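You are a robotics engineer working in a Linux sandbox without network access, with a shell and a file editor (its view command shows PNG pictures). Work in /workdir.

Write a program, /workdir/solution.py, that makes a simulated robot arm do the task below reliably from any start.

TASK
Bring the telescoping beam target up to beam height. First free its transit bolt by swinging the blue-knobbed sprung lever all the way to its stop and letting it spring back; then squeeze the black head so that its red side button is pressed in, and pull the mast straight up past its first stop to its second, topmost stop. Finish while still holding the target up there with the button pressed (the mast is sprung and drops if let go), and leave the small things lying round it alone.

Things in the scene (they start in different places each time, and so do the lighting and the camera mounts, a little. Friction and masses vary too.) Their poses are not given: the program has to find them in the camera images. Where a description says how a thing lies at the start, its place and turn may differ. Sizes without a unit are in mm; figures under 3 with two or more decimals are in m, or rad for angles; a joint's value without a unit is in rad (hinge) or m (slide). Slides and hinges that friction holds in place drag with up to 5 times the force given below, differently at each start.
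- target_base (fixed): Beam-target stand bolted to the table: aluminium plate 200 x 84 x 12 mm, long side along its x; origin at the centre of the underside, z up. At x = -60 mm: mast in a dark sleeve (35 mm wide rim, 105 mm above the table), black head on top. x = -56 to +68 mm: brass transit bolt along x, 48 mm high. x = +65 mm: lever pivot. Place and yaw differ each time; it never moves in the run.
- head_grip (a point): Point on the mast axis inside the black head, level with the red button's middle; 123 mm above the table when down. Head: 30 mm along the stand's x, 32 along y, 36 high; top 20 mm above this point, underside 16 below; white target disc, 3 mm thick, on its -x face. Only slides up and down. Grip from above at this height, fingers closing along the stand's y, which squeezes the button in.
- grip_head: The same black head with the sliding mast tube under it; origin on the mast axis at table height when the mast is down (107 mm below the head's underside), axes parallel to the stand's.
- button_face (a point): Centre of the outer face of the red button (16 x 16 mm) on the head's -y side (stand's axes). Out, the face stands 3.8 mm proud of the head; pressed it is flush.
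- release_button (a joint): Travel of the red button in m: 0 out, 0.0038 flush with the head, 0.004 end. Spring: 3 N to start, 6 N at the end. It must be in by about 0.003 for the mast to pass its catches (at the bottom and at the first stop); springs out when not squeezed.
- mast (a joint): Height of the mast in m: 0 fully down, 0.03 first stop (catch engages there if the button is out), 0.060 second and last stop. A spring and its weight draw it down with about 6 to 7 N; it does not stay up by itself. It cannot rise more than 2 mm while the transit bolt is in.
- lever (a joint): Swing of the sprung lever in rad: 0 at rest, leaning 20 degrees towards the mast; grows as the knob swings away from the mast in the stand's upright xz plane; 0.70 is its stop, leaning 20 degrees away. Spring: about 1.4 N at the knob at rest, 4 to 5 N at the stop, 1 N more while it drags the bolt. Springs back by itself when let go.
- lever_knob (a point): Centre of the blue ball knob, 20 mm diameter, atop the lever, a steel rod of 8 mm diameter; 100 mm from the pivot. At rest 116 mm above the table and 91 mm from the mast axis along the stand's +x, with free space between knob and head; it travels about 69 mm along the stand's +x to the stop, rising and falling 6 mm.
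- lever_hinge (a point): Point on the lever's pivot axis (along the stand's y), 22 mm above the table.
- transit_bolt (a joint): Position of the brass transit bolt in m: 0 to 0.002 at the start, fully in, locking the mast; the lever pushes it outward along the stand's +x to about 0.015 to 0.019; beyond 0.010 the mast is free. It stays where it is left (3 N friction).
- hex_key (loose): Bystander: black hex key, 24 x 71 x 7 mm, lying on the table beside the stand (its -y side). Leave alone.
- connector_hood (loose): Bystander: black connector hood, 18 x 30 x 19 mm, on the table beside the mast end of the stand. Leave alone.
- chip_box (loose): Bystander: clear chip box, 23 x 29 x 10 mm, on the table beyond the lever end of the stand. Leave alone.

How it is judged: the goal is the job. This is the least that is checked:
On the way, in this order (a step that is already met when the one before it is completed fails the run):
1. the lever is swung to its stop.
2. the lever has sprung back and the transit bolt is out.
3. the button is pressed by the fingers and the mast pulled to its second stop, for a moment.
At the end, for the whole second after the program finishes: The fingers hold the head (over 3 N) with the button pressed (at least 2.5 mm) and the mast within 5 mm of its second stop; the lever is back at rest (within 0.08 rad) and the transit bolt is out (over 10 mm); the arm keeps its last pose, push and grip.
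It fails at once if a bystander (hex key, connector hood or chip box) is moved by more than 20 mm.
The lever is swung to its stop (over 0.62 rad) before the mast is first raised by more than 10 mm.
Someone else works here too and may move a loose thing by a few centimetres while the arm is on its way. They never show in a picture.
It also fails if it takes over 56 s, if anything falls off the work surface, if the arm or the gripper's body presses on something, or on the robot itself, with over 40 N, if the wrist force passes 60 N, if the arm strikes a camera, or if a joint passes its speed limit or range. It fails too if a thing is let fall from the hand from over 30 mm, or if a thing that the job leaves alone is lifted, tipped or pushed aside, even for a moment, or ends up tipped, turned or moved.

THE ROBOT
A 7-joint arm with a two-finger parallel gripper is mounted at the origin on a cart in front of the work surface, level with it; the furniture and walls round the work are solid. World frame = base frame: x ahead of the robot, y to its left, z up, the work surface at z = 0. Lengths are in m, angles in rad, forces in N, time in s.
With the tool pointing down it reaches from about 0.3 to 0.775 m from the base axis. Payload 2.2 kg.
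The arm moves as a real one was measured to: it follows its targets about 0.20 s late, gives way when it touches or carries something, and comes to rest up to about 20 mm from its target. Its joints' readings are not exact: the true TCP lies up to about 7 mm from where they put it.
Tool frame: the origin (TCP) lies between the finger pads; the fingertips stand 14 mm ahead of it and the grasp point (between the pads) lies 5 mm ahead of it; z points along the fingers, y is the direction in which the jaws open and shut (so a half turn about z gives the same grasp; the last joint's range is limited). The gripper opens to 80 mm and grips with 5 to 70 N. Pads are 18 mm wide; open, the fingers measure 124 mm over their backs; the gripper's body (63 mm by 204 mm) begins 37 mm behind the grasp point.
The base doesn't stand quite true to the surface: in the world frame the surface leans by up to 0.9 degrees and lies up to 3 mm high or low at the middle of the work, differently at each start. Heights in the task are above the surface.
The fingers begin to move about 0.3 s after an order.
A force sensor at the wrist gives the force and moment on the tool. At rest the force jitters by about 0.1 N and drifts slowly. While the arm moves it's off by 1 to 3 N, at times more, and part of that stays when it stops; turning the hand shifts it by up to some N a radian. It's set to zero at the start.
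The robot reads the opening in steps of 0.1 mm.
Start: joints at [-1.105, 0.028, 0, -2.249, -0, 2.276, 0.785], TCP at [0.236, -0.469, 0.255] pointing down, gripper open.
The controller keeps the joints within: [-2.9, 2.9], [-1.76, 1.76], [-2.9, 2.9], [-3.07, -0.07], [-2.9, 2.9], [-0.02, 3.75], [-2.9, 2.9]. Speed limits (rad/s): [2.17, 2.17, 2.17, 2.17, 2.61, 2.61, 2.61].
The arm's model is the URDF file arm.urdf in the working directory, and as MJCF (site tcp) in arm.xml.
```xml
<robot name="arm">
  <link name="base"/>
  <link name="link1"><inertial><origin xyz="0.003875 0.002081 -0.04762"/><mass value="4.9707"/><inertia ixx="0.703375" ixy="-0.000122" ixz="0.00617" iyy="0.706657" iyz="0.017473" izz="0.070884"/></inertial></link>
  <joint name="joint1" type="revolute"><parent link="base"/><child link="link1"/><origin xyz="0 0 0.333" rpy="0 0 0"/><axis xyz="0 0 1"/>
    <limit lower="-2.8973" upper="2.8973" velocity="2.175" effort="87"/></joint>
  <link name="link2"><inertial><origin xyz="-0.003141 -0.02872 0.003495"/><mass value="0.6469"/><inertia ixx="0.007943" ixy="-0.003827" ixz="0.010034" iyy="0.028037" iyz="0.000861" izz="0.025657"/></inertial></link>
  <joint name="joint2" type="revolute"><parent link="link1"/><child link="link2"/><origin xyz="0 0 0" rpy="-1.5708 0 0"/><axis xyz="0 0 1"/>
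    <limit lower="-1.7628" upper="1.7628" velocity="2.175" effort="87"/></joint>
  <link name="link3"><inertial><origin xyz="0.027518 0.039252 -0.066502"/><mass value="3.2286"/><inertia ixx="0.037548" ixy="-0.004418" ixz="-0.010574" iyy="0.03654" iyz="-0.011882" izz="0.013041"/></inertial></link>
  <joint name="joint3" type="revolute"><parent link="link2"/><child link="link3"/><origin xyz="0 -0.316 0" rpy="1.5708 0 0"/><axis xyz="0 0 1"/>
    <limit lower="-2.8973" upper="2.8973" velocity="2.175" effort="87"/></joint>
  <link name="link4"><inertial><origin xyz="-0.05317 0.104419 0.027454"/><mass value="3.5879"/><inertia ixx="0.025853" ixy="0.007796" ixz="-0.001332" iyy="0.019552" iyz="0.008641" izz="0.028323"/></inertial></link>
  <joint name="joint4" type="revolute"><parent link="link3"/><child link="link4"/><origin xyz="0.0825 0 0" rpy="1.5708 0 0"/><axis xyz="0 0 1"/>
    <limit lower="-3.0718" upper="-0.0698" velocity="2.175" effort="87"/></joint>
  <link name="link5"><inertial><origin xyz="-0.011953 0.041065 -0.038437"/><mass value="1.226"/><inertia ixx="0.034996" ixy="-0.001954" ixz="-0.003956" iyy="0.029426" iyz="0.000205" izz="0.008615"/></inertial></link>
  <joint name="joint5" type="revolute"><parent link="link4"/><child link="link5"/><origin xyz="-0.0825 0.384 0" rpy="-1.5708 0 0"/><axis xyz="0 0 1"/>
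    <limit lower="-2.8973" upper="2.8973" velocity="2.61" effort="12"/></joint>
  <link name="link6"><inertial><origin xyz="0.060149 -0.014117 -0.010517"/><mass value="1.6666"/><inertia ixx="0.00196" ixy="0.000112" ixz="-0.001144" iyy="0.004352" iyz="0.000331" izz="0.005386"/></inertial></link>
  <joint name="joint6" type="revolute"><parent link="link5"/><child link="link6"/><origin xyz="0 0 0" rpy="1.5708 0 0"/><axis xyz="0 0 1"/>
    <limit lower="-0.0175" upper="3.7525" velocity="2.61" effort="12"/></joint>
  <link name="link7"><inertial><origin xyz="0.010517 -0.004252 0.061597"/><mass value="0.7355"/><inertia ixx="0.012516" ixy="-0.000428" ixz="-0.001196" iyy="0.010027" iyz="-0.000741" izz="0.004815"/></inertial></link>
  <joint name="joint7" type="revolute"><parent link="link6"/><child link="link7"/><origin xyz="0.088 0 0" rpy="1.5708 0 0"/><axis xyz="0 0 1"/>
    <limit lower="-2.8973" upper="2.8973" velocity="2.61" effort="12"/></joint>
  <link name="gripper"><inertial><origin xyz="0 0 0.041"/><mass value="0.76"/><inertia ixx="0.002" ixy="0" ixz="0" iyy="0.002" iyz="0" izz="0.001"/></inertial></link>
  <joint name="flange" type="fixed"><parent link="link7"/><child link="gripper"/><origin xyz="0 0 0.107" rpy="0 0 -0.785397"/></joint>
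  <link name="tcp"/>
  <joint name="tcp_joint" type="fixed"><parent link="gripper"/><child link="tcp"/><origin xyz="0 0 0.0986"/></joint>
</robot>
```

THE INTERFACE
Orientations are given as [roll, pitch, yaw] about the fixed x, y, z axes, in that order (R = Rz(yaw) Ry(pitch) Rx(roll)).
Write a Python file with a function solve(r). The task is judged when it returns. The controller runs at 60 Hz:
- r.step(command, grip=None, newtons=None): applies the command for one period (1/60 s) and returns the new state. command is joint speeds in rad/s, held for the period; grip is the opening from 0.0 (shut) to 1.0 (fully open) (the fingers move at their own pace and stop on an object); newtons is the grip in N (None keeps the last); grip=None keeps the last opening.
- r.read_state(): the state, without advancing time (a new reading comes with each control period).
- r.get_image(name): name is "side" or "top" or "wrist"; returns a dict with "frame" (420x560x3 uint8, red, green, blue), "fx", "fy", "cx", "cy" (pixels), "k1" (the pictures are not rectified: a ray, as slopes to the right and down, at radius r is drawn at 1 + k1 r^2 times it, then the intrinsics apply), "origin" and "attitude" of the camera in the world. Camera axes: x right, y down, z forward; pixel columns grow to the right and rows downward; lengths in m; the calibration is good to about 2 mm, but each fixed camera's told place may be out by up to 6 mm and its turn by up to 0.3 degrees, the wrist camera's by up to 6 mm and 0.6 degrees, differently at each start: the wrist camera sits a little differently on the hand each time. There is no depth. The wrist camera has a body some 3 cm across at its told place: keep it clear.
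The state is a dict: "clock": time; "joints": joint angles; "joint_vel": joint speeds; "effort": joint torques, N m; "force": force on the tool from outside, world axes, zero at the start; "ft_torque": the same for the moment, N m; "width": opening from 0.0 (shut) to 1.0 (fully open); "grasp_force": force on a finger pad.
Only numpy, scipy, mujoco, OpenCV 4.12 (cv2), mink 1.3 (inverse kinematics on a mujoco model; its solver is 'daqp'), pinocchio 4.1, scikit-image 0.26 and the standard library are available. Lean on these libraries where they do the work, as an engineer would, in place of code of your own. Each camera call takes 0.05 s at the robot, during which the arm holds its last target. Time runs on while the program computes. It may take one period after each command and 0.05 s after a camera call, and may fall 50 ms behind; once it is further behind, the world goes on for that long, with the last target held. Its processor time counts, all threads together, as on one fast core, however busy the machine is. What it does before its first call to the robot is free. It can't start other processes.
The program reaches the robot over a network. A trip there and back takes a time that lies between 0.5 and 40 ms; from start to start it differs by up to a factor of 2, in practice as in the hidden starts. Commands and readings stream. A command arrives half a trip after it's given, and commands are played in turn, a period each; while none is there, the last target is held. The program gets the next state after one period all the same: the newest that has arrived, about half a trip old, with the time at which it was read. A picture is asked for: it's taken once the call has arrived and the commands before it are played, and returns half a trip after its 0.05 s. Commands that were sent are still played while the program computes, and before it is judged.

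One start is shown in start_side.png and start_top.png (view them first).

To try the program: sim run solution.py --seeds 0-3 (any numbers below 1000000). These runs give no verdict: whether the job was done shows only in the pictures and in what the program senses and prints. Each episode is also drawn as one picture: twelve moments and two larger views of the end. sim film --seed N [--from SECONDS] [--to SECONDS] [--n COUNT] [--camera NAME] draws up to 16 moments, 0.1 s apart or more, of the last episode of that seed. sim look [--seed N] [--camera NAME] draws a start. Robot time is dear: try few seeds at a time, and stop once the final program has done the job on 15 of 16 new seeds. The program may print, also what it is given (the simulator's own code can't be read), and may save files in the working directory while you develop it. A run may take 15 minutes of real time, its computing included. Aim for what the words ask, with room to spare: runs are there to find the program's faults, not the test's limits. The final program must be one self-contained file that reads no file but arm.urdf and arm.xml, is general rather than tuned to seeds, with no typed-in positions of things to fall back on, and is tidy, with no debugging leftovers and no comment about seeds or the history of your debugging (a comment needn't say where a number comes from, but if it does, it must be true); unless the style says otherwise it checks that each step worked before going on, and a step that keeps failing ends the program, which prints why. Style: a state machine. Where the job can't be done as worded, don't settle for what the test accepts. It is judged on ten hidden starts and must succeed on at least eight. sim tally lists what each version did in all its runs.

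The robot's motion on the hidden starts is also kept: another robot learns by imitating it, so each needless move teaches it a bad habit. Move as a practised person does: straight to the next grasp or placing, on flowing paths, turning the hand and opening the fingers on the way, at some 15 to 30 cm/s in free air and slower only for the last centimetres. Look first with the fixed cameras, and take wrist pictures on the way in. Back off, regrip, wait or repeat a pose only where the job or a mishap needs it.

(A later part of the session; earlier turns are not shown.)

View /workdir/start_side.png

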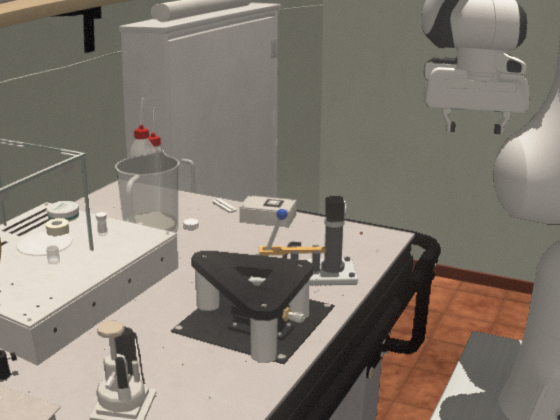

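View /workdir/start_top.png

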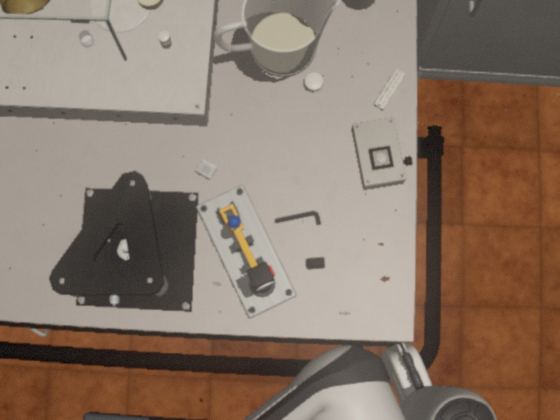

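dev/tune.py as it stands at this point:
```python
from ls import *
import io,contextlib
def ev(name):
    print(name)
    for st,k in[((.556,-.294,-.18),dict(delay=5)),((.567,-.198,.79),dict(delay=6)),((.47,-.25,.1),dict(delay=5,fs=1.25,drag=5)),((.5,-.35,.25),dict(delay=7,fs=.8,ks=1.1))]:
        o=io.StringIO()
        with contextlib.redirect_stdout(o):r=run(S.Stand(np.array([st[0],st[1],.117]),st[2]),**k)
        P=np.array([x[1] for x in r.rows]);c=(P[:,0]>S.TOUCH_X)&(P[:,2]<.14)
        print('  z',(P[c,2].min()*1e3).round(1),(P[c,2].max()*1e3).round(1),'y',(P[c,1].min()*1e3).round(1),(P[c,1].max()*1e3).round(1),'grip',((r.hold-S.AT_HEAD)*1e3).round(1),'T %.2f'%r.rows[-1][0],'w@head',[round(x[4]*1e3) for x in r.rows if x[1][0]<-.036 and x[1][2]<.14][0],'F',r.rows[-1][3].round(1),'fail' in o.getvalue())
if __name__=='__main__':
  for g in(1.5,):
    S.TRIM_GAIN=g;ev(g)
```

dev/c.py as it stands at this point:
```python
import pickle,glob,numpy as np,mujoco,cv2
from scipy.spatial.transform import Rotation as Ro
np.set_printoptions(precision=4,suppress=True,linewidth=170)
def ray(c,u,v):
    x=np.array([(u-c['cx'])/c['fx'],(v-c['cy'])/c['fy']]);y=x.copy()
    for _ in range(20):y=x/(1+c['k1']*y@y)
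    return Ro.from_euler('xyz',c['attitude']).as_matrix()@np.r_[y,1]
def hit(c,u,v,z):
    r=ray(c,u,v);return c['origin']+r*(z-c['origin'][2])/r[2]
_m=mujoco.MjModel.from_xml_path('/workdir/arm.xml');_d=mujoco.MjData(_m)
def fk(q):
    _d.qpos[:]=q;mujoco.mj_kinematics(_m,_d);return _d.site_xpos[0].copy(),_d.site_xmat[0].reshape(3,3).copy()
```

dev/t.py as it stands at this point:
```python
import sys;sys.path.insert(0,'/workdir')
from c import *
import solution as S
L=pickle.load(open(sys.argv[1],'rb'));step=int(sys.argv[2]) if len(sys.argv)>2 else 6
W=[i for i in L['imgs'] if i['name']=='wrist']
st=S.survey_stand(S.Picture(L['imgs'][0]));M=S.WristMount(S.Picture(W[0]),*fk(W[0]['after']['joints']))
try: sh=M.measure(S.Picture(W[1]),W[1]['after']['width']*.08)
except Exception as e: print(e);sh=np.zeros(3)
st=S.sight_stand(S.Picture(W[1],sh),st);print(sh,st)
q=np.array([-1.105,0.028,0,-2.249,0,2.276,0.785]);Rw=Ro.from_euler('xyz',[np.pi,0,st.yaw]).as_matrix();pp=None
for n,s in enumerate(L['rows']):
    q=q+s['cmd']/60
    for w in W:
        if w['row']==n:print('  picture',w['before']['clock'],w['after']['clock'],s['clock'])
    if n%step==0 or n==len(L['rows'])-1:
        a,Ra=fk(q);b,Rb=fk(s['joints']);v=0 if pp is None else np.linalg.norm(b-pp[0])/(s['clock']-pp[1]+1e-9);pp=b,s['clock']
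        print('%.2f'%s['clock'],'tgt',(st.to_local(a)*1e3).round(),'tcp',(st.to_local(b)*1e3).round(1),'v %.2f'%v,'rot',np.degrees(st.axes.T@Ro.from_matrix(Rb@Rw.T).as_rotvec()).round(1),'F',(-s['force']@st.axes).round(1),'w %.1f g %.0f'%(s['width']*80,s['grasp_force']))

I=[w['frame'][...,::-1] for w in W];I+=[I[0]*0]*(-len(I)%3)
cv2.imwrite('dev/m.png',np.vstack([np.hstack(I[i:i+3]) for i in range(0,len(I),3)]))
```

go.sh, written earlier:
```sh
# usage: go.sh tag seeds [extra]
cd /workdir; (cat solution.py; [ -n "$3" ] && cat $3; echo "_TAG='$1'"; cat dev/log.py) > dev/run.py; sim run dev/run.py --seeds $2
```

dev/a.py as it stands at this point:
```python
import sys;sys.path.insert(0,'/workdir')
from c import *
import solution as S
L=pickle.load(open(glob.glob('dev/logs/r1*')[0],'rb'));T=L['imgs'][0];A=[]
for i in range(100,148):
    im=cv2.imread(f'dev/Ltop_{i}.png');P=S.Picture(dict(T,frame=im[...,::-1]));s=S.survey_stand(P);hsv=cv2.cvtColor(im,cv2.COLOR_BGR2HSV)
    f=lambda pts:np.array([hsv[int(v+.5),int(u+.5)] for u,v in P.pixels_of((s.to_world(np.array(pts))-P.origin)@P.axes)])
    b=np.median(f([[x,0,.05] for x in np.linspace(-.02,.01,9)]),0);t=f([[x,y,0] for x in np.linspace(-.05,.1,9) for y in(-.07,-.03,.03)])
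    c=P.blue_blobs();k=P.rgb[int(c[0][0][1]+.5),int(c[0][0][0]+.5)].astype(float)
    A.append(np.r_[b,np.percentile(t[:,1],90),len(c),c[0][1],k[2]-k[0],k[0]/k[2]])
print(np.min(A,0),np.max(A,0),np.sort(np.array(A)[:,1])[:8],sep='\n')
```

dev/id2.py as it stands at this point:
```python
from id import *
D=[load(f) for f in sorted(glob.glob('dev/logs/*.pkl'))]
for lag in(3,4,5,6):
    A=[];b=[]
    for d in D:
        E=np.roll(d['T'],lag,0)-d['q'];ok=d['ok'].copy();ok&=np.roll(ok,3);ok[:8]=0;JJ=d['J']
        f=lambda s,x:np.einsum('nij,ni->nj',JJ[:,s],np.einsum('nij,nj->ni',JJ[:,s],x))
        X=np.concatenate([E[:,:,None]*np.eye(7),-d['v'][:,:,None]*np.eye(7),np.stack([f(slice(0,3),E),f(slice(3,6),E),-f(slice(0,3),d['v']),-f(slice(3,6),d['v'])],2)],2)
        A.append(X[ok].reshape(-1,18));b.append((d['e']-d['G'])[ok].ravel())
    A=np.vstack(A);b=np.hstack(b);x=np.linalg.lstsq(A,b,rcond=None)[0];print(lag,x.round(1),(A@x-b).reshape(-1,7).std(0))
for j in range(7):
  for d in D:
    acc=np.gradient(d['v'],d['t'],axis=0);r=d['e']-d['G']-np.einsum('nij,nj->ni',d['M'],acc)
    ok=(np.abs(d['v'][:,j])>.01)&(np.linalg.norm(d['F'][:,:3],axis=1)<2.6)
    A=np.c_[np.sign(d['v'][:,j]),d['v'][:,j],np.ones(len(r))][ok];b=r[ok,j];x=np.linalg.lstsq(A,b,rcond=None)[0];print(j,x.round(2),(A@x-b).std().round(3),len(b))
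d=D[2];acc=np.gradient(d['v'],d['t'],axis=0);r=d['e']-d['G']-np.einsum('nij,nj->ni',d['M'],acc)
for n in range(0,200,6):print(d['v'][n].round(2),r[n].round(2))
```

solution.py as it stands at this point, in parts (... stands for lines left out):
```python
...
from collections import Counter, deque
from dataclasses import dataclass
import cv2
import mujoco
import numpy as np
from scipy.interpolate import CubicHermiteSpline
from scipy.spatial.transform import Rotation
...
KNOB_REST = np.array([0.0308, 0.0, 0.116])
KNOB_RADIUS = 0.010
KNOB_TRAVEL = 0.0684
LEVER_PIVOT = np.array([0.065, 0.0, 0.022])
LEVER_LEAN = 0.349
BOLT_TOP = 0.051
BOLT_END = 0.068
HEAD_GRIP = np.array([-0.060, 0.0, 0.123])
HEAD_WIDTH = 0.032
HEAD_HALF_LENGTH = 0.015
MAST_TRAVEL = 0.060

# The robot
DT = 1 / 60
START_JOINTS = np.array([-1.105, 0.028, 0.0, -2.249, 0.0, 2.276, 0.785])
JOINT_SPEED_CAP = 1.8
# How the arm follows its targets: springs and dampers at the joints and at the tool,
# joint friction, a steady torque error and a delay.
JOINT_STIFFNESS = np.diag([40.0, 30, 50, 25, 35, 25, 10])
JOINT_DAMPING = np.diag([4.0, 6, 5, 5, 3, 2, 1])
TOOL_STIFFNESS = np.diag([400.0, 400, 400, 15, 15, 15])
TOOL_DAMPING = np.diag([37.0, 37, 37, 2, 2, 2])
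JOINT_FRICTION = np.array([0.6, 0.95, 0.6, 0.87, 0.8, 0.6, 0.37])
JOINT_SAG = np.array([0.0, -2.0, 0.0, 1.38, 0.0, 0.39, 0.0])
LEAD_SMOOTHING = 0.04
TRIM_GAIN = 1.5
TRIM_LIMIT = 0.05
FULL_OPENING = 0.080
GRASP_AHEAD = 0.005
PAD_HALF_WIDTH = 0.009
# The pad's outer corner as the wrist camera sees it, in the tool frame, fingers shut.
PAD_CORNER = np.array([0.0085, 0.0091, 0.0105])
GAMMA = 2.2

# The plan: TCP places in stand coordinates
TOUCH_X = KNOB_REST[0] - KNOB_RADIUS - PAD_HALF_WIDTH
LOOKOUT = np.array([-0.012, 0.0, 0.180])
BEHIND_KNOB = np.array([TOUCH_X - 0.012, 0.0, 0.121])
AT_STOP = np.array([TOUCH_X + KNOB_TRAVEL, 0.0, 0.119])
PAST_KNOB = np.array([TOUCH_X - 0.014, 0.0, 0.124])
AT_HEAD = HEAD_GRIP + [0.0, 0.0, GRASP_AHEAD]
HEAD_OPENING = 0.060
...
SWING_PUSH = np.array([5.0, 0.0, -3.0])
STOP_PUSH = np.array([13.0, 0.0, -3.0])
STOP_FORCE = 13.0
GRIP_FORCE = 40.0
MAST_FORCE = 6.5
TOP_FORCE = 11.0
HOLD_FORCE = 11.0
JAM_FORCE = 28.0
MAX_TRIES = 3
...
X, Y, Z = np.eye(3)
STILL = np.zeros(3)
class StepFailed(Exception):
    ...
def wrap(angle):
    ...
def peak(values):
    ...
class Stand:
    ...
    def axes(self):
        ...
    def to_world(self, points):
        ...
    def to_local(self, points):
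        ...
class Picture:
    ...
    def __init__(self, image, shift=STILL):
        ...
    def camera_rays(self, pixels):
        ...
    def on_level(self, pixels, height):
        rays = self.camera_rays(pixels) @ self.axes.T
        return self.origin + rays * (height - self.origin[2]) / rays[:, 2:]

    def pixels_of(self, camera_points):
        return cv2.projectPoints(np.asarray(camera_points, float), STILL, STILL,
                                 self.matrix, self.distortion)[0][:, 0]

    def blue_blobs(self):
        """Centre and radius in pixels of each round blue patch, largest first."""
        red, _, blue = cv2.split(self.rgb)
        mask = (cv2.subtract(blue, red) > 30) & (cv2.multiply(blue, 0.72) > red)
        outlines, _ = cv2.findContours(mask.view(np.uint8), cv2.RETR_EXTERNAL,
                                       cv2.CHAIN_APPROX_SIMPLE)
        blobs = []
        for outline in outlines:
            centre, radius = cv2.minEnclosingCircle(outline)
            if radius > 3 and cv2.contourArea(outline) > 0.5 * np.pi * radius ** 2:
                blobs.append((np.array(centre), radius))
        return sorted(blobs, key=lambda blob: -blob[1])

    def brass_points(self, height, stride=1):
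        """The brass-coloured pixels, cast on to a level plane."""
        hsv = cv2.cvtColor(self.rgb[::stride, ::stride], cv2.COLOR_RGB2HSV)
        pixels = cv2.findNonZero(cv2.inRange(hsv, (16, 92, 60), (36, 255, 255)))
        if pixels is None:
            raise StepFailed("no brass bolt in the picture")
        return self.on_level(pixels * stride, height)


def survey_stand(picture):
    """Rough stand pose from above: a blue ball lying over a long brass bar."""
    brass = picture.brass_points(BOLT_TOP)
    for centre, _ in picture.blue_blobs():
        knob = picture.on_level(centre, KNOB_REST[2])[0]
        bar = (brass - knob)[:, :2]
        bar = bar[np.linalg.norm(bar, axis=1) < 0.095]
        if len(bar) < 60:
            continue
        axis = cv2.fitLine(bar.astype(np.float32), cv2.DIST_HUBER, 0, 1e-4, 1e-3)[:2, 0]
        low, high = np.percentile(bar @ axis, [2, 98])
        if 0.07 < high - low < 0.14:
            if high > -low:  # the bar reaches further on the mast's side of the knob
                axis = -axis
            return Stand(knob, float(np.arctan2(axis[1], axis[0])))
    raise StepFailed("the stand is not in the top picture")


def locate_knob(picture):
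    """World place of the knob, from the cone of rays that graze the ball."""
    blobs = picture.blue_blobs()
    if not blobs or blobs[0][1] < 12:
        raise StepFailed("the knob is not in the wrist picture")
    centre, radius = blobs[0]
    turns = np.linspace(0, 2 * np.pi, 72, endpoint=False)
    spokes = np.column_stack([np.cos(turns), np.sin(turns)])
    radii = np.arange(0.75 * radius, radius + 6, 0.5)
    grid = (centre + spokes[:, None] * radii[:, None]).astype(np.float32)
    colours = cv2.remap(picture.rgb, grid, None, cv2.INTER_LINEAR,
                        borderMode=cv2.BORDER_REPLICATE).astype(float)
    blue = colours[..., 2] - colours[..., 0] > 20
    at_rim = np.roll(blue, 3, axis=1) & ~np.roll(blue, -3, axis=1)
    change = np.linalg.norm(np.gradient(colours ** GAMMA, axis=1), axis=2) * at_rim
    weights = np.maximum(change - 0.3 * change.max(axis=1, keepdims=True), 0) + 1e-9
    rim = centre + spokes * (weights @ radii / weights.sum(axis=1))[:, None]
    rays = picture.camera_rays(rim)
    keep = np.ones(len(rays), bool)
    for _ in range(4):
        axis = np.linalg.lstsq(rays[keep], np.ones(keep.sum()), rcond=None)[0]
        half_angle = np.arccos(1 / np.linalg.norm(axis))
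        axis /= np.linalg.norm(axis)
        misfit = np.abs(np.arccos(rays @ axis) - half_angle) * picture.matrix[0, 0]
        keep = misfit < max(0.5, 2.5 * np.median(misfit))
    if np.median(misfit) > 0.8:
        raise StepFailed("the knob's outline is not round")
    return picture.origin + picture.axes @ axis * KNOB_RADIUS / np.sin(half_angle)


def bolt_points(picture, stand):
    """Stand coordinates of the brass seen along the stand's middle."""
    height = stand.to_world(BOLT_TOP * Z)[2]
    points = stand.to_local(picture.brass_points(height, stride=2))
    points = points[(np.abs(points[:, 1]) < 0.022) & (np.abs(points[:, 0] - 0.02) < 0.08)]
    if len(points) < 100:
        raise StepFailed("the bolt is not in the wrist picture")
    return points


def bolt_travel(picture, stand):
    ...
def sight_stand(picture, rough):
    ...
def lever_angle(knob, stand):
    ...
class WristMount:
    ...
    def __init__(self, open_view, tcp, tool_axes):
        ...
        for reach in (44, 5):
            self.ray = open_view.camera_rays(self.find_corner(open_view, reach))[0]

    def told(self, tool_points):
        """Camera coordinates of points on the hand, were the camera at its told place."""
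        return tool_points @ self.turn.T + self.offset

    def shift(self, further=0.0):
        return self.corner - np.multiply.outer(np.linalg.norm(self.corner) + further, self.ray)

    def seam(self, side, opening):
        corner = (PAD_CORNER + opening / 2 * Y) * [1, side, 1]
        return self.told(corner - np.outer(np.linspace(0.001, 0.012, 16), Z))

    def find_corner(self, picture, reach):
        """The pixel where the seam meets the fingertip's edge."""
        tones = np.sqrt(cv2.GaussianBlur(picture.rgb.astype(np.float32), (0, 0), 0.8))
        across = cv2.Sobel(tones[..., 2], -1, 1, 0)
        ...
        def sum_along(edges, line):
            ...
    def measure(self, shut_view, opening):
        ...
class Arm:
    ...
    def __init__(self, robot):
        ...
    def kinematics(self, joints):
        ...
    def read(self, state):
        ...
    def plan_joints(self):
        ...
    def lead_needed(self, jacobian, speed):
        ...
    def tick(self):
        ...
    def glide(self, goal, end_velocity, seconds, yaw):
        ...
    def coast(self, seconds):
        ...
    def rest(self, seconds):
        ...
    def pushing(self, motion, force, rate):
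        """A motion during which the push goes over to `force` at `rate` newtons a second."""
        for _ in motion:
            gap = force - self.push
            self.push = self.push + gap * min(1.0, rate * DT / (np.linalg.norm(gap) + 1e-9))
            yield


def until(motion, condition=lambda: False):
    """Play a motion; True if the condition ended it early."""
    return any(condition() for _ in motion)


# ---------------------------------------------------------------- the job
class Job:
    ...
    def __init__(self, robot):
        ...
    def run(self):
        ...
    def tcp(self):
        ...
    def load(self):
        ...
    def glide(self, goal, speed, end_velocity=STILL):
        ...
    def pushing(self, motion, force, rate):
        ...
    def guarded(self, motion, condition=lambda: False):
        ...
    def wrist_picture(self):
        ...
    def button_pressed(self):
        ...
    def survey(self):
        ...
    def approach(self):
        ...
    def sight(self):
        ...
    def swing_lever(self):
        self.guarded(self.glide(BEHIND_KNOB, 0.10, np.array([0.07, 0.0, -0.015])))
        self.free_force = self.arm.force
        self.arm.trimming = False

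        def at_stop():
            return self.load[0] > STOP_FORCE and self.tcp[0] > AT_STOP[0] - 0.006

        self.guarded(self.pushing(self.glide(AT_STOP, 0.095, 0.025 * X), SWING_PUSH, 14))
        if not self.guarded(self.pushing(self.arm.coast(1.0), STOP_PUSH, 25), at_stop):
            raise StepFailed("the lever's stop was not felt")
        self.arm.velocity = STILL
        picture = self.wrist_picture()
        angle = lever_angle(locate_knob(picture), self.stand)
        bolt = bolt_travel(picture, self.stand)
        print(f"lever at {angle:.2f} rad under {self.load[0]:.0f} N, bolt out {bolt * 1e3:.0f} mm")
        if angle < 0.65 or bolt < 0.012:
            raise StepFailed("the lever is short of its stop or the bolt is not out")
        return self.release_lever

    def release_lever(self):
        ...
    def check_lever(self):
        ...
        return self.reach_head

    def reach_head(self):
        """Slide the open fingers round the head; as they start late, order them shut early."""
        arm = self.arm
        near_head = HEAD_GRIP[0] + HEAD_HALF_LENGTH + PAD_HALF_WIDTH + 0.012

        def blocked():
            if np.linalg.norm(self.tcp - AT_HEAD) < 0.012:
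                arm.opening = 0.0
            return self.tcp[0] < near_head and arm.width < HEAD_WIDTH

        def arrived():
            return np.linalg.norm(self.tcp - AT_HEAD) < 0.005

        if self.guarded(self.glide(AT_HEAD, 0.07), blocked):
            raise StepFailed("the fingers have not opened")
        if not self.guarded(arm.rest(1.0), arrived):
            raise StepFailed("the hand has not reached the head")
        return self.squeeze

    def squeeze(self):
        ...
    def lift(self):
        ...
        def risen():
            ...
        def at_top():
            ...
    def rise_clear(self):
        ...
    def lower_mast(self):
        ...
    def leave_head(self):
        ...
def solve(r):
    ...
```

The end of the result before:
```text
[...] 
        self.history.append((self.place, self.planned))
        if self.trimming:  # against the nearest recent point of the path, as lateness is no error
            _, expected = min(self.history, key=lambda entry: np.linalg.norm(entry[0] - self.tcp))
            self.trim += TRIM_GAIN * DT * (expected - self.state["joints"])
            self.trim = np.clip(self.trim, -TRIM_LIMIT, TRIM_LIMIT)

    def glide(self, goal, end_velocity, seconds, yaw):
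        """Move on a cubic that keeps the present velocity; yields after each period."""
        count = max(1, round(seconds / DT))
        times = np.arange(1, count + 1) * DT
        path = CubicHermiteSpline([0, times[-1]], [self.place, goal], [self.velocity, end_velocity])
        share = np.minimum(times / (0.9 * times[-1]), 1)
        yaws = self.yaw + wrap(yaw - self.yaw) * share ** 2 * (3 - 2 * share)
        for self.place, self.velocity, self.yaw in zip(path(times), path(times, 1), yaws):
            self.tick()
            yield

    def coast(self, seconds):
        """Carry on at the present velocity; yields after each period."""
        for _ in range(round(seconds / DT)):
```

```bash
cd /workdir; python3 - <<'E'
s=open('solution.py').read()
s=s.replace("# joint friction, a steady torque error and a delay.","# joint friction and a steady torque error.")
s=s.replace("GAMMA = 2.2\n","GAMMA = 2.2  # undoing it puts a blurred edge where it belongs\n")
s=s.replace("def until(motion","def play(motion").replace(" until("," play(")
a=s.index("        def blocked():");b=s.index("        if not self.guarded(arm.rest(1.0), arrived)")
s=s[:a]+'''        def within(distance):
            return lambda: np.linalg.norm(self.tcp - AT_HEAD) < distance

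        motion = self.glide(AT_HEAD, 0.07)
        self.guarded(motion, lambda: self.tcp[0] < near_head)
        if arm.width < HEAD_WIDTH:
            raise StepFailed("the fingers have not opened")
        if self.guarded(motion, within(0.012)):
            arm.opening = 0.0
        self.guarded(motion)
'''+s[b:].replace("arm.rest(1.0), arrived)","arm.rest(1.0), within(0.005))")
s=s.replace('''    def shift(self, further=0.0):
''','''    def shift(self, further=0.0):
        """The camera's shift if the corner lies this much further along the ray than told."""
''').replace('''    def seam(self, side, opening):
''','''    def seam(self, side, opening):
        """Told camera coordinates of points along the right (1) or left (-1) pad's seam."""
''')
open('solution.py','w').write(s)
E
python3 dev/tune.py; cat > dev/a.py <<'E'
import sys;sys.path.insert(0,'/workdir')
from c import *
import solution as S
L=pickle.load(open(glob.glob('dev/logs/r1*')[0],'rb'));T=L['imgs'][0];A=[]
for f in glob.glob('dev/Ltop*')+glob.glob('dev/top_*'):
    P=S.Picture(dict(T,frame=cv2.imread(f)[...,::-1]));s=S.survey_stand(P);b=s.to_local(P.brass_points(.051))-S.KNOB_REST;b=b[np.linalg.norm(b[:,:2],axis=1)<.095];lo,hi=np.percentile(b[:,0],[2,98]);A.append([len(b),lo,hi,hi-lo,-lo-hi,np.degrees(s.yaw)])
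print(np.min(A,0),np.max(A,0))
E
python3 dev/a.py
```

```text
1.5
  z 110.8 121.8 y -0.9 1.1 grip [-2.5 -0.2  0.6] T 6.98 w@head 58 F [-1.5  0.9 10.3] False
  z 112.6 122.9 y -0.5 2.4 grip [-1.7 -0.1  0.4] T 7.38 w@head 60 F [-0.8  2.3 11.6] False
  z 111.9 121.0 y -1.2 1.1 grip [ 0.1 -0.1  0.4] T 6.88 w@head 60 F [-2.4  1.4 13. ] False
  z 111.5 123.6 y -0.9 2.3 grip [-3.1  0.6  0.8] T 6.60 w@head 60 F [-0.5 -0.7  9.1] False
[412.      -0.0676   0.0347   0.0925   0.0192 -35.395 ] [538.      -0.0559   0.0401   0.1037   0.0325  44.4398]
```

```bash
cd /workdir; sim run solution.py --seeds 2000-2007
```

```text
seed 2000: ran (9.1 s, 0.16 s of it while the program computed)
  peaks (forces smoothed over 0.04 s; joint_speed as a share of its limit): {'wrist_N': 18.4, 'joint_speed': 0.39}
  printed:
    swing_lever failed, trying again: the knob's outline is not round
    sight failed, trying again: the knob is not in the wrist picture
    sight failed, trying again: the knob is not in the wrist picture
    giving up at sight: the knob is not in the wrist picture
seed 2001: ran (8.67 s, 0.07 s of it while the program computed)
  peaks (forces smoothed over 0.04 s; joint_speed as a share of its limit): {'wrist_N': 17.6, 'joint_speed': 0.47}
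  printed:
    lever at 0.71 rad under 13 N, bolt out 21 mm
    lever back at 0.00 rad
    mast up 60.4 mm under 12 N, fingers 31.8 mm apart
    done: holding the target at its top stop
seed 2002: ran (8.84 s)
  peaks (forces smoothed over 0.04 s; joint_speed as a share of its limit): {'wrist_N': 18.19, 'joint_speed': 0.29}
  printed:
    lever at 0.70 rad under 13 N, bolt out 20 mm
    lever back at -0.01 rad
    mast up 60.5 mm under 12 N, fingers 31.6 mm apart
    done: holding the target at its top stop
seed 2003: ran (8.87 s, 0.16 s of it while the program computed)
  peaks (forces smoothed over 0.04 s; joint_speed as a share of its limit): {'wrist_N': 17.28, 'joint_speed': 0.38}
  printed:
    lever at 0.71 rad under 14 N, bolt out 22 mm
    lever back at 0.00 rad
    mast up 60.5 mm under 12 N, fingers 31.7 mm apart
    done: holding the target at its top stop
seed 2004: ran (8.78 s)
  peaks (forces smoothed over 0.04 s; joint_speed as a share of its limit): {'wrist_N': 18.72, 'joint_speed': 0.27}
  printed:
    lever at 0.70 rad under 13 N, bolt out 21 mm
    lever back at -0.00 rad
    mast up 60.4 mm under 12 N, fingers 31.6 mm apart
    done: holding the target at its top stop
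seed 2005: ran (8.18 s)
  peaks (forces smoothed over 0.04 s; joint_speed as a share of its limit): {'wrist_N': 18.74, 'joint_speed': 0.42}
  printed:
    lever at 0.70 rad under 14 N, bolt out 21 mm
    lever back at -0.01 rad
    mast up 60.4 mm under 12 N, fingers 31.6 mm apart
    done: holding the target at its top stop
seed 2006: ran (8.67 s)
  peaks (forces smoothed over 0.04 s; joint_speed as a share of its limit): {'wrist_N': 18.24, 'joint_speed': 0.31}
  printed:
    lever at 0.70 rad under 14 N, bolt out 21 mm
    lever back at -0.00 rad
    mast up 60.5 mm under 12 N, fingers 31.7 mm apart
    done: holding the target at its top stop
seed 2007: ran (8.4 s)
  peaks (forces smoothed over 0.04 s; joint_speed as a share of its limit): {'wrist_N': 18.46, 'joint_speed': 0.27}
  printed:
    lever at 0.70 rad under 13 N, bolt out 22 mm
    lever back at -0.01 rad
    mast up 60.4 mm under 12 N, fingers 31.6 mm apart
    done: holding the target at its top stop
seed 2000 drawn, picture: /workdir/pics/film_20_2000.png
seed 2001 drawn, picture: /workdir/pics/film_20_2001.png
seed 2002 drawn, picture: /workdir/pics/film_20_2002.png
seed 2003 drawn, picture: /workdir/pics/film_20_2003.png
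seed 2004 drawn, picture: /workdir/pics/film_20_2004.png
seed 2005 drawn, picture: /workdir/pics/film_20_2005.png
seed 2006 drawn, picture: /workdir/pics/film_20_2006.png
seed 2007 drawn, picture: /workdir/pics/film_20_2007.png
8 run
```

```bash
cd /workdir; bash dev/go.sh r4 2000; python3 dev/t.py dev/logs/r4* 30 | head -12
```

View /workdir/dev/m.png

```text
seed 2000: ran (8.91 s)
  peaks (forces smoothed over 0.04 s; joint_speed as a share of its limit): {'wrist_N': 17.99, 'joint_speed': 0.39}
  printed:
    swing_lever failed, trying again: the knob's outline is not round
    sight failed, trying again: the knob is not in the wrist picture
    sight failed, trying again: the knob is not in the wrist picture
    giving up at sight: the knob is not in the wrist picture
    /workdir/dev/logs/r4_26272474.pkl
seed 2000 drawn, picture: /workdir/pics/film_21_2000.png
1 run
[ 0.0002 -0.0017  0.0015] Stand(knob=array([ 0.6212, -0.2266,  0.1156]), yaw=-0.0016946718096733093)
  picture 0.0583 0.125 0.1417
0.14 tgt [-355. -240.  256.] tcp [-354.7 -242.   250.5] v 0.00 rot [  0.3   0.5 -63.2] F [ 0.1  0.  -0.2] w 80.0 g 0
0.64 tgt [-292. -188.  257.] tcp [-321.4 -216.1  249.6] v 0.08 rot [  0.1   0.1 -56.4] F [-0.1  0.3  1.2] w 64.4 g 0
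1.14 tgt [-172. -114.  244.] tcp [-224.5 -138.5  246.4] v 0.25 rot [  0.2   0.3 -36.3] F [-0.6  0.6 -0.2] w 14.8 g 0
1.64 tgt [-59. -35. 223.] tcp [-109.   -54.3  231.3] v 0.29 rot [  0.1   0.3 -15.3] F [-1.1  1.1 -1.6] w 0.4 g 0
2.14 tgt [  3.   6. 185.] tcp [-23.7   4.3 200.7] v 0.22 rot [ 0.1  0.2 -5.1] F [-0.3 -0.6  0.7] w 0.4 g 0
  picture 2.2917 2.3583 2.375
2.71 tgt [ -0.  -5. 129.] tcp [ -5.7   5.9 148.6] v 0.10 rot [-0.1 -0.1 -3.6] F [-1.2 -0.1 -0.7] w 0.4 g 0
3.21 tgt [ 46.  -4. 116.] tcp [ 10.5  -0.1 117. ] v 0.07 rot [-0.  -0.2  0.5] F [-0.1 -0.4  0.1] w 0.4 g 0
3.71 tgt [ 96.  -3. 116.] tcp [ 61.5  -0.5 113.8] v 0.10 rot [0.2 0.8 0.2] F [ 7.8 -0.7 -2.4] w 0.4 g 5
4.21 tgt [114.   0. 120.] tcp [ 79.   -1.1 111.8] v 0.04 rot [0.4 1.2 0.2] F [11.4  0.4 -0.9] w 0.4 g 6
```

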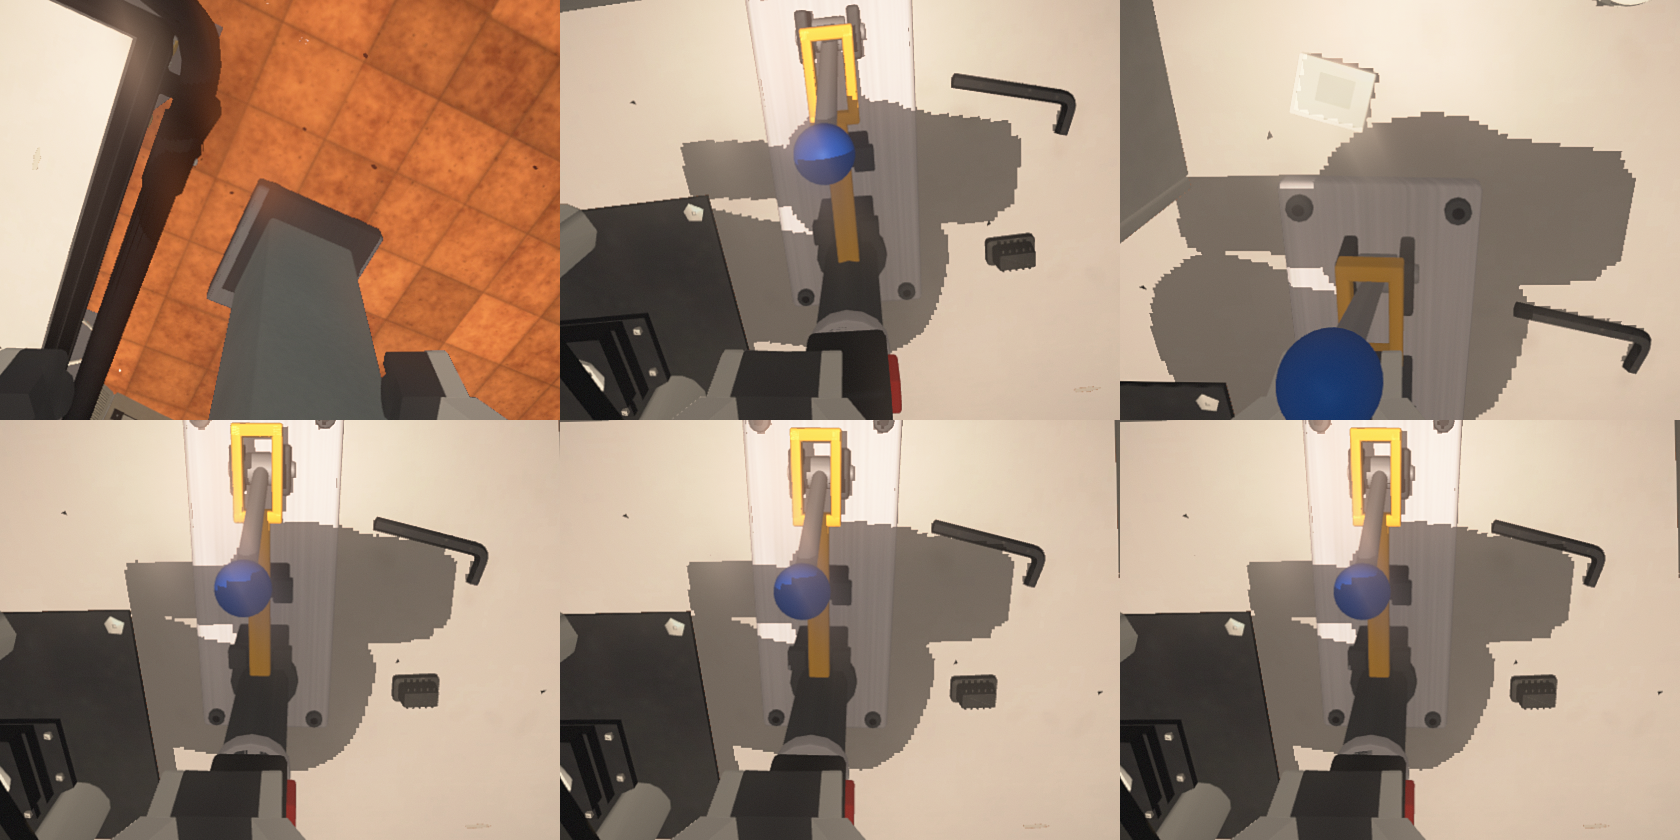

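```bash
cd /workdir; python3 - <<'E'
s=open('solution.py').read()
a=s.index("    def blue_blobs");b=s.index("    def brass_points")
s=s[:a]+'''    def blue_outlines(self, least_radius):
        """Outlines of roundish blue patches; the bluest first, as glare can wash the knob out."""
        red, green, blue = cv2.split(self.rgb)
        blueness = cv2.blur(cv2.subtract(blue, cv2.addWeighted(red, 0.5, green, 0.5, 0)), (3, 3))
        for level in (45, 32, 22, 15, 10):
            outlines, _ = cv2.findContours((blueness > level).view(np.uint8), cv2.RETR_LIST,
                                           cv2.CHAIN_APPROX_NONE)
            for outline in sorted(outlines, key=len, reverse=True)[:8]:
                radius = cv2.minEnclosingCircle(outline)[1]
                if radius > least_radius and cv2.contourArea(outline) > 0.5 * np.pi * radius ** 2:
                    yield outline[:, 0]

    def holds(self, pixels, margin):
        return np.all((pixels > margin) & (pixels < np.array(self.rgb.shape[1::-1]) - 1 - margin), 1)

'''+s[b:]
s=s.replace('''    for centre, _ in picture.blue_blobs():
        knob = picture.on_level(centre, KNOB_REST[2])[0]''','''    for outline in picture.blue_outlines(3):
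        knob = picture.on_level(outline.mean(axis=0), KNOB_REST[2])[0]''')
a=s.index("def locate_knob");b=s.index("def bolt_points")
s=s[:a]+'''def fit_cone(picture, pixels):
    """Axis and half angle of the cone through most of these pixels, and each one's misfit."""
    rays = picture.camera_rays(pixels)
    keep = np.ones(len(rays), bool)
    for _ in range(5):
        axis = np.linalg.lstsq(rays[keep], np.ones(keep.sum()), rcond=None)[0]
        half_angle = np.arccos(min(1.0, 1 / np.linalg.norm(axis)))
        axis /= np.linalg.norm(axis)
        misfit = np.abs(np.arccos(np.minimum(rays @ axis, 1)) - half_angle) * picture.matrix[0, 0]
        keep = misfit < max(0.5, 2 * np.median(misfit))
    return axis, half_angle, misfit


def rim_near(picture, axis, half_angle, reach):
    """Pixels of the sharpest colour change within `reach` pixels of a cone's outline."""
    sideways = np.cross(axis, Y) / np.linalg.norm(np.cross(axis, Y))
    turns = np.linspace(0, 2 * np.pi, 72, endpoint=False)[:, None]
    around = np.cos(turns) * sideways + np.sin(turns) * np.cross(axis, sideways)
    outline = picture.pixels_of(axis + np.tan(half_angle) * around)
    spokes = outline - outline.mean(axis=0)
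    spokes /= np.linalg.norm(spokes, axis=1, keepdims=True)
    steps = np.arange(-reach, reach + 0.1, 0.5)
    grid = (outline[:, None] + spokes[:, None] * steps[:, None]).astype(np.float32)
    light = cv2.remap(picture.rgb, grid, None, cv2.INTER_LINEAR) ** GAMMA
    change = np.linalg.norm(np.gradient(light, axis=1), axis=2)
    weights = np.maximum(change - 0.4 * change.max(axis=1, keepdims=True), 0) + 1e-9
    rim = outline + spokes * (weights @ steps / weights.sum(axis=1))[:, None]
    return rim[picture.holds(outline, reach)]


def locate_knob(picture):
    """World place of the knob, from the cone of rays that graze the ball."""
    for outline in picture.blue_outlines(15):
        rim = outline[picture.holds(outline, 1)]
        for reach in (4, 2):
            if len(rim) < 36:
                break
            rim = rim_near(picture, *fit_cone(picture, rim)[:2], reach)
        if len(rim) < 36:
            continue
        axis, half_angle, misfit = fit_cone(picture, rim)
        if np.mean(misfit < 0.5) > 0.7:
            return picture.origin + picture.axes @ axis * KNOB_RADIUS / np.sin(half_angle)
    raise StepFailed("the knob is not clear in the wrist picture")


'''+s[b:]
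s=s.replace('''        self.free_force = self.arm.force
        self.arm.trimming = False

        def at_stop''','''        self.free_force = self.arm.force

        def at_stop''').replace('''SWING_PUSH, 14))
''','''SWING_PUSH, 14))
        self.arm.trimming = False
''')
open('solution.py','w').write(s)
E
cat > dev/k.py <<'E'
import sys;sys.path.insert(0,'/workdir')
from c import *
import solution as S,time
rng=np.random.default_rng(0)
def glare(im,g,col):
    lin=(im/255.)**2.2;br=np.maximum(lin.mean(2)-.4,0);b=cv2.GaussianBlur(br,(0,0),35);b=b/b.max()*.7+.3
    return np.clip(((lin*col+g*b[...,None]*col)).clip(0,1)**(1/2.2)*255+rng.normal(0,1.5,im.shape),0,255).astype(np.uint8)
log=[];_f=S.fit_cone
def f(*a):
    r=_f(*a);log.append(np.mean(r[2]<.5));return r
S.fit_cone=f
for fn in sorted(glob.glob('dev/logs/*.pkl')):
    L=pickle.load(open(fn,'rb'));W=[i for i in L['imgs'] if i['name']=='wrist'][1:]
    for n,w in enumerate(W):
        log.clear();t=time.process_time()
        try:k=S.locate_knob(S.Picture(w))
        except S.StepFailed:print(fn[9:],n,'FAIL',np.round(log,2));continue
        t=time.process_time()-t;o=f'{fn[9:]} {n} {(k*1e3).round(1)} {t*1e3:.0f}ms tries {len(log)//3} inl {log[-1]:.2f} |'
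        for g,col in((.08,[1,1,1]),(.15,[1,.9,.8]),(.25,[1,.95,.9]),(.1,[.85,.92,1.1])):
            try:o+=' %.1f'%(np.linalg.norm(S.locate_knob(S.Picture(dict(w,frame=glare(w['frame'],g,np.array(col)))))-k)*1e3)
            except S.StepFailed:o+=' X'
        print(o)
E
python3 dev/k.py; python3 dev/a.py;  python3 dev/t.py dev/logs/r4* 6 | sed -n 24,50p
```

```text
e1_26192998.pkl 0 FAIL []
e1_26192998.pkl 1 [ 551.  -293.7  117.2] 5ms tries 1 inl 0.90 | 0.0 0.9 0.3 0.0
e1_26192998.pkl 2 [ 551.4 -296.1  118.5] 5ms tries 1 inl 0.79 | 0.1 0.1 0.2 3.6
e1_26192998.pkl 3 [ 551.3 -295.8  118.1] 5ms tries 1 inl 0.83 | 0.0 0.3 0.3 4.2
e1_26192998.pkl 4 [ 551.3 -294.5  118.2] 4ms tries 1 inl 0.85 | 0.2 0.3 0.4 0.1
e1_26192998.pkl 5 [ 551.3 -294.6  118.2] 4ms tries 1 inl 0.88 | 0.1 0.3 0.2 0.1
e1_26192998.pkl 6 [ 551.2 -293.8  118.1] 4ms tries 1 inl 0.86 | 0.0 0.0 0.0 0.0
e1_26192998.pkl 7 [ 551.2 -293.8  118.1] 4ms tries 1 inl 0.83 | 0.0 0.0 0.0 0.1
e1_29642765.pkl 0 FAIL []
e1_29642765.pkl 1 [ 562.2 -196.7  119.1] 5ms tries 1 inl 0.97 | 0.0 0.0 0.4 0.5
e1_29642765.pkl 2 [ 563.2 -199.5  117.9] 4ms tries 1 inl 0.83 | 0.2 0.7 0.4 0.4
e1_29642765.pkl 3 [ 563.3 -199.3  118.4] 4ms tries 1 inl 0.88 | 0.1 0.6 0.8 0.4
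e1_29642765.pkl 4 [ 563.3 -198.3  118.9] 4ms tries 1 inl 0.86 | 0.0 0.3 0.2 0.1
e1_29642765.pkl 5 [ 563.4 -198.3  119.2] 4ms tries 1 inl 0.85 | 0.1 0.1 0.1 0.4
e1_29642765.pkl 6 [ 563.3 -197.8  119.2] 4ms tries 1 inl 0.97 | 0.0 0.0 0.0 0.1
e1_29642765.pkl 7 [ 563.2 -197.8  119.1] 5ms tries 1 inl 0.97 | 0.0 0.0 0.1 0.0
f1_27873016.pkl 0 [ 492.9 -281.4  126. ] 5ms tries 1 inl 0.78 | 0.2 21.2 32.2 0.4
f1_27873016.pkl 1 [ 494.4 -281.3  126.7] 4ms tries 1 inl 0.93 | 0.0 0.0 0.0 0.1
f1_27873016.pkl 2 [ 560.8 -264.6  125.6] 4ms tries 1 inl 0.96 | 0.0 0.0 0.0 0.1
f1_27873016.pkl 3 [ 493.1 -281.1  126.1] 5ms tries 1 inl 0.88 | 0.1 0.0 0.1 0.1
f1_27873016.pkl 4 [ 493.2 -281.9  125.9] 8ms tries 2 inl 1.00 | 0.1 0.1 0.1 0.1
f1_27873016.pkl 5 [ 493.3 -281.7  126. ] 4ms tries 1 inl 0.97 | 0.0 0.1 0.1 0.0
f1_27873016.pkl 6 [ 493.3 -281.6  126.1] 5ms tries 1 inl 0.94 | 0.0 0.0 0.0 0.1
f2_27102854.pkl 0 [ 543.1 -214.4  122. ] 4ms tries 1 inl 1.00 | 0.0 0.1 0.1 0.2
f2_27102854.pkl 1 [ 611.7 -200.3  123.2] 4ms tries 1 inl 0.96 | 0.0 0.0 0.0 0.0
f2_27102854.pkl 2 [ 543.2 -213.9  122.3] 4ms tries 1 inl 0.97 | 0.1 0.0 0.1 0.1
f2_27102854.pkl 3 [ 543.3 -213.9  122.2] 4ms tries 1 inl 0.97 | 0.0 0.0 0.8 0.1
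r1_26192998.pkl 0 [ 551.  -294.   117.2] 4ms tries 1 inl 0.93 | 0.1 0.1 0.2 0.0
r1_26192998.pkl 1 [ 551.3 -294.8  117.9] 4ms tries 1 inl 0.85 | 0.1 0.2 0.0 0.2
r1_26192998.pkl 2 [ 618.6 -309.5  118.8] 4ms tries 1 inl 0.97 | 0.4 0.0 0.0 0.0
r1_26192998.pkl 3 [ 549.7 -293.4  117.7] 4ms tries 1 inl 0.76 | 0.2 0.2 0.1 0.3
r1_26192998.pkl 4 [ 551.2 -293.6  118. ] 4ms tries 1 inl 0.89 | 0.0 0.0 0.0 0.1
r2_26002916.pkl 0 [ 517.6 -273.2  118.3] 5ms tries 1 inl 0.99 | 0.0 0.1 0.1 0.1
r2_26002916.pkl 1 [ 582.7 -246.3  119.9] 4ms tries 1 inl 1.00 | 0.0 0.0 0.0 0.0
r2_26002916.pkl 2 [ 518.  -272.5  118.4] 4ms tries 1 inl 0.99 | 0.0 0.0 0.0 0.0
r2_26192998.pkl 0 [ 551.5 -294.6  117.7] 4ms tries 1 inl 0.92 | 0.1 0.1 0.2 0.0
r2_26192998.pkl 1 [ 618.6 -309.4  118.6] 5ms tries 1 inl 0.96 | 0.0 0.0 0.0 0.0
r2_26192998.pkl 2 [ 550.3 -293.7  118. ] 4ms tries 1 inl 0.94 | 0.0 1.0 0.0 0.0
r3_25632973.pkl 0 [ 493.7 -260.2  115.1] 5ms tries 1 inl 0.81 | 0.0 0.2 0.2 0.1
r3_25632973.pkl 1 [ 563.1 -256.2  115.4] 4ms tries 1 inl 0.97 | 0.0 0.0 0.1 0.0
r3_25632973.pkl 2 [ 493.5 -259.5  115.2] 4ms tries 1 inl 0.89 | 0.0 0.0 0.1 0.0
r3_26002916.pkl 0 [ 517.6 -273.2  118.3] 4ms tries 1 inl 0.99 | 0.0 0.1 0.1 0.1
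r3_26002916.pkl 1 [ 582.7 -246.4  119.7] 5ms tries 1 inl 0.97 | 0.0 0.0 0.0 0.0
r3_26002916.pkl 2 [ 518.  -272.6  118.4] 4ms tries 1 inl 1.00 | 0.0 0.0 0.0 0.1
r3_29362757.pkl 0 [ 566.3 -249.2  116.4] 5ms tries 1 inl 0.85 | 0.1 0.0 0.2 0.5
r3_29362757.pkl 1 [ 635.6 -240.8  116.6] 8ms tries 2 inl 0.94 | 0.0 0.0 0.1 0.0
r3_29362757.pkl 2 [ 566.3 -249.3  116.9] 4ms tries 1 inl 0.99 | 0.0 0.0 0.0 0.0
r4_26272474.pkl 0 [ 621.4 -226.2  122.3] 12ms tries 3 inl 0.88 | 1.7 X 0.5 0.4
r4_26272474.pkl 1 [ 689.7 -228.6  123.1] 5ms tries 1 inl 0.96 | 0.0 0.0 0.0 0.0
r4_26272474.pkl 2 [ 621.  -226.8  122.2] 5ms tries 1 inl 0.97 | 0.1 X 0.0 0.1
r4_26272474.pkl 3 [ 621.1 -226.9  122.4] 8ms tries 2 inl 0.94 | 0.1 X X 0.3
r4_26272474.pkl 4 [ 621.1 -226.9  122.5] 8ms tries 2 inl 0.94 | 0.0 X 0.1 0.2
[412.      -0.0671   0.0344   0.0925   0.0195 -35.395 ] [538.      -0.056    0.0405   0.1037   0.0316  44.4398]
2.24 tgt [  3.   6. 171.] tcp [-15.3  10.1 187.7] v 0.14 rot [ 0.1  0.1 -5.2] F [-0.5 -0.6 -0.1] w 0.4 g 0
  picture 2.2917 2.3583 2.375
2.41 tgt [  1.   4. 159.] tcp [ -7.2  13.2 171.7] v 0.11 rot [ 0.1 -0.  -5.6] F [-0.8  1.2 -0.5] w 0.4 g 0
2.51 tgt [ -3.   2. 145.] tcp [ -6.6  11.5 162.8] v 0.09 rot [ 0.2  0.1 -5.7] F [-0.4  0.5 -0.5] w 0.4 g 0
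2.61 tgt [ -4.  -2. 134.] tcp [ -6.8   8.7 154.2] v 0.09 rot [ 0.1 -0.  -5.2] F [-0.5  0.9 -0.1] w 0.4 g 0
2.71 tgt [ -2.  -5. 124.] tcp [ -7.    5.9 144. ] v 0.11 rot [-0.1 -0.1 -3.6] F [-1.2 -0.1 -0.7] w 0.4 g 0
2.81 tgt [  2.  -6. 117.] tcp [ -7.7   3.4 132.5] v 0.12 rot [-0.1 -0.1 -1.8] F [-0.4  0.3 -1. ] w 0.4 g 0
2.91 tgt [  9.  -5. 115.] tcp [ -8.2   1.6 121.8] v 0.11 rot [-0.1  0.  -0.3] F [ 0.3 -0.1  0.7] w 0.4 g 0
3.01 tgt [ 19.  -4. 117.] tcp [ -6.4   0.3 114.4] v 0.08 rot [-0.1  0.1  0.5] F [-0.  -0.3  0.7] w 0.4 g 0
3.11 tgt [ 31.  -4. 113.] tcp [ -0.2  -0.4 111.9] v 0.07 rot [-0.1 -0.1  0.6] F [-0.5  0.7 -0.2] w 0.4 g 0
3.21 tgt [ 45.  -4. 111.] tcp [  9.3  -0.1 112.4] v 0.10 rot [-0.  -0.2  0.5] F [-0.1 -0.4  0.1] w 0.4 g 0
3.31 tgt [ 59.  -4. 110.] tcp [ 19.    0.1 112.9] v 0.10 rot [-0.   0.1  0.4] F [ 5.2  0.  -2.7] w 0.4 g 3
3.41 tgt [ 72.  -4. 109.] tcp [ 28.1  -0.2 113.1] v 0.09 rot [-0.   0.5  0.3] F [ 5.7  0.  -1.9] w 0.4 g 2
3.51 tgt [ 82.  -4. 110.] tcp [ 39.2  -0.3 111.6] v 0.11 rot [0.  0.6 0.3] F [5.5 0.2 0.2] w 0.4 g 2
3.61 tgt [ 90.  -4. 111.] tcp [ 50.5  -0.2 108.8] v 0.12 rot [0.1 0.6 0.2] F [ 6.3 -0.  -5.7] w 0.4 g 4
3.71 tgt [ 94.  -3. 112.] tcp [ 60.3  -0.6 109.2] v 0.10 rot [0.2 0.8 0.2] F [ 7.8 -0.7 -2.4] w 0.4 g 5
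3.81 tgt [ 95.  -3. 113.] tcp [ 66.6  -0.9 108.8] v 0.06 rot [0.3 1.2 0.3] F [ 9.3  0.2 -3. ] w 0.4 g 5
3.91 tgt [ 97.  -2. 113.] tcp [ 70.6  -1.1 108.3] v 0.04 rot [0.3 1.4 0.2] F [ 8.6  0.1 -2. ] w 0.4 g 5
4.01 tgt [103.  -1. 113.] tcp [ 72.7  -1.1 108. ] v 0.02 rot [0.4 1.4 0.2] F [10.  -0.1 -2.3] w 0.4 g 5
4.11 tgt [108.  -0. 114.] tcp [ 74.7  -1.1 107.8] v 0.02 rot [0.4 1.4 0.2] F [11.3  0.4 -1.6] w 0.4 g 6
4.21 tgt [113.   0. 115.] tcp [ 77.7  -1.2 107.2] v 0.03 rot [0.4 1.2 0.2] F [11.4  0.4 -0.9] w 0.4 g 6
  picture 4.2583 4.325 4.3417
4.38 tgt [105.  -0. 127.] tcp [ 80.1  -1.3 106.9] v 0.01 rot [0.5 1.7 0.2] F [16.4  0.2 -0.8] w 0.5 g 8
4.47 tgt [ 91.  -0. 140.] tcp [ 80.2  -1.5 107.1] v 0.00 rot [0.5 1.9 0.2] F [16.7 -0.9  0.2] w 0.4 g 8
4.58 tgt [ 82.  -1. 152.] tcp [ 79.3  -1.5 107.9] v 0.01 rot [0.5 1.9 0.2] F [ 8.9 -0.6  4.7] w 0.4 g 4
4.67 tgt [ 78.  -2. 163.] tcp [ 78.8  -1.9 113.2] v 0.05 rot [0.3 1.7 0.2] F [ 5.7 -0.3  5.6] w 0.4 g 3
4.78 tgt [ 76.  -2. 173.] tcp [ 78.3  -2.8 123.3] v 0.10 rot [0.1 1.4 0.2] F [ 4.9 -0.2  5. ] w 0.4 g 3
```

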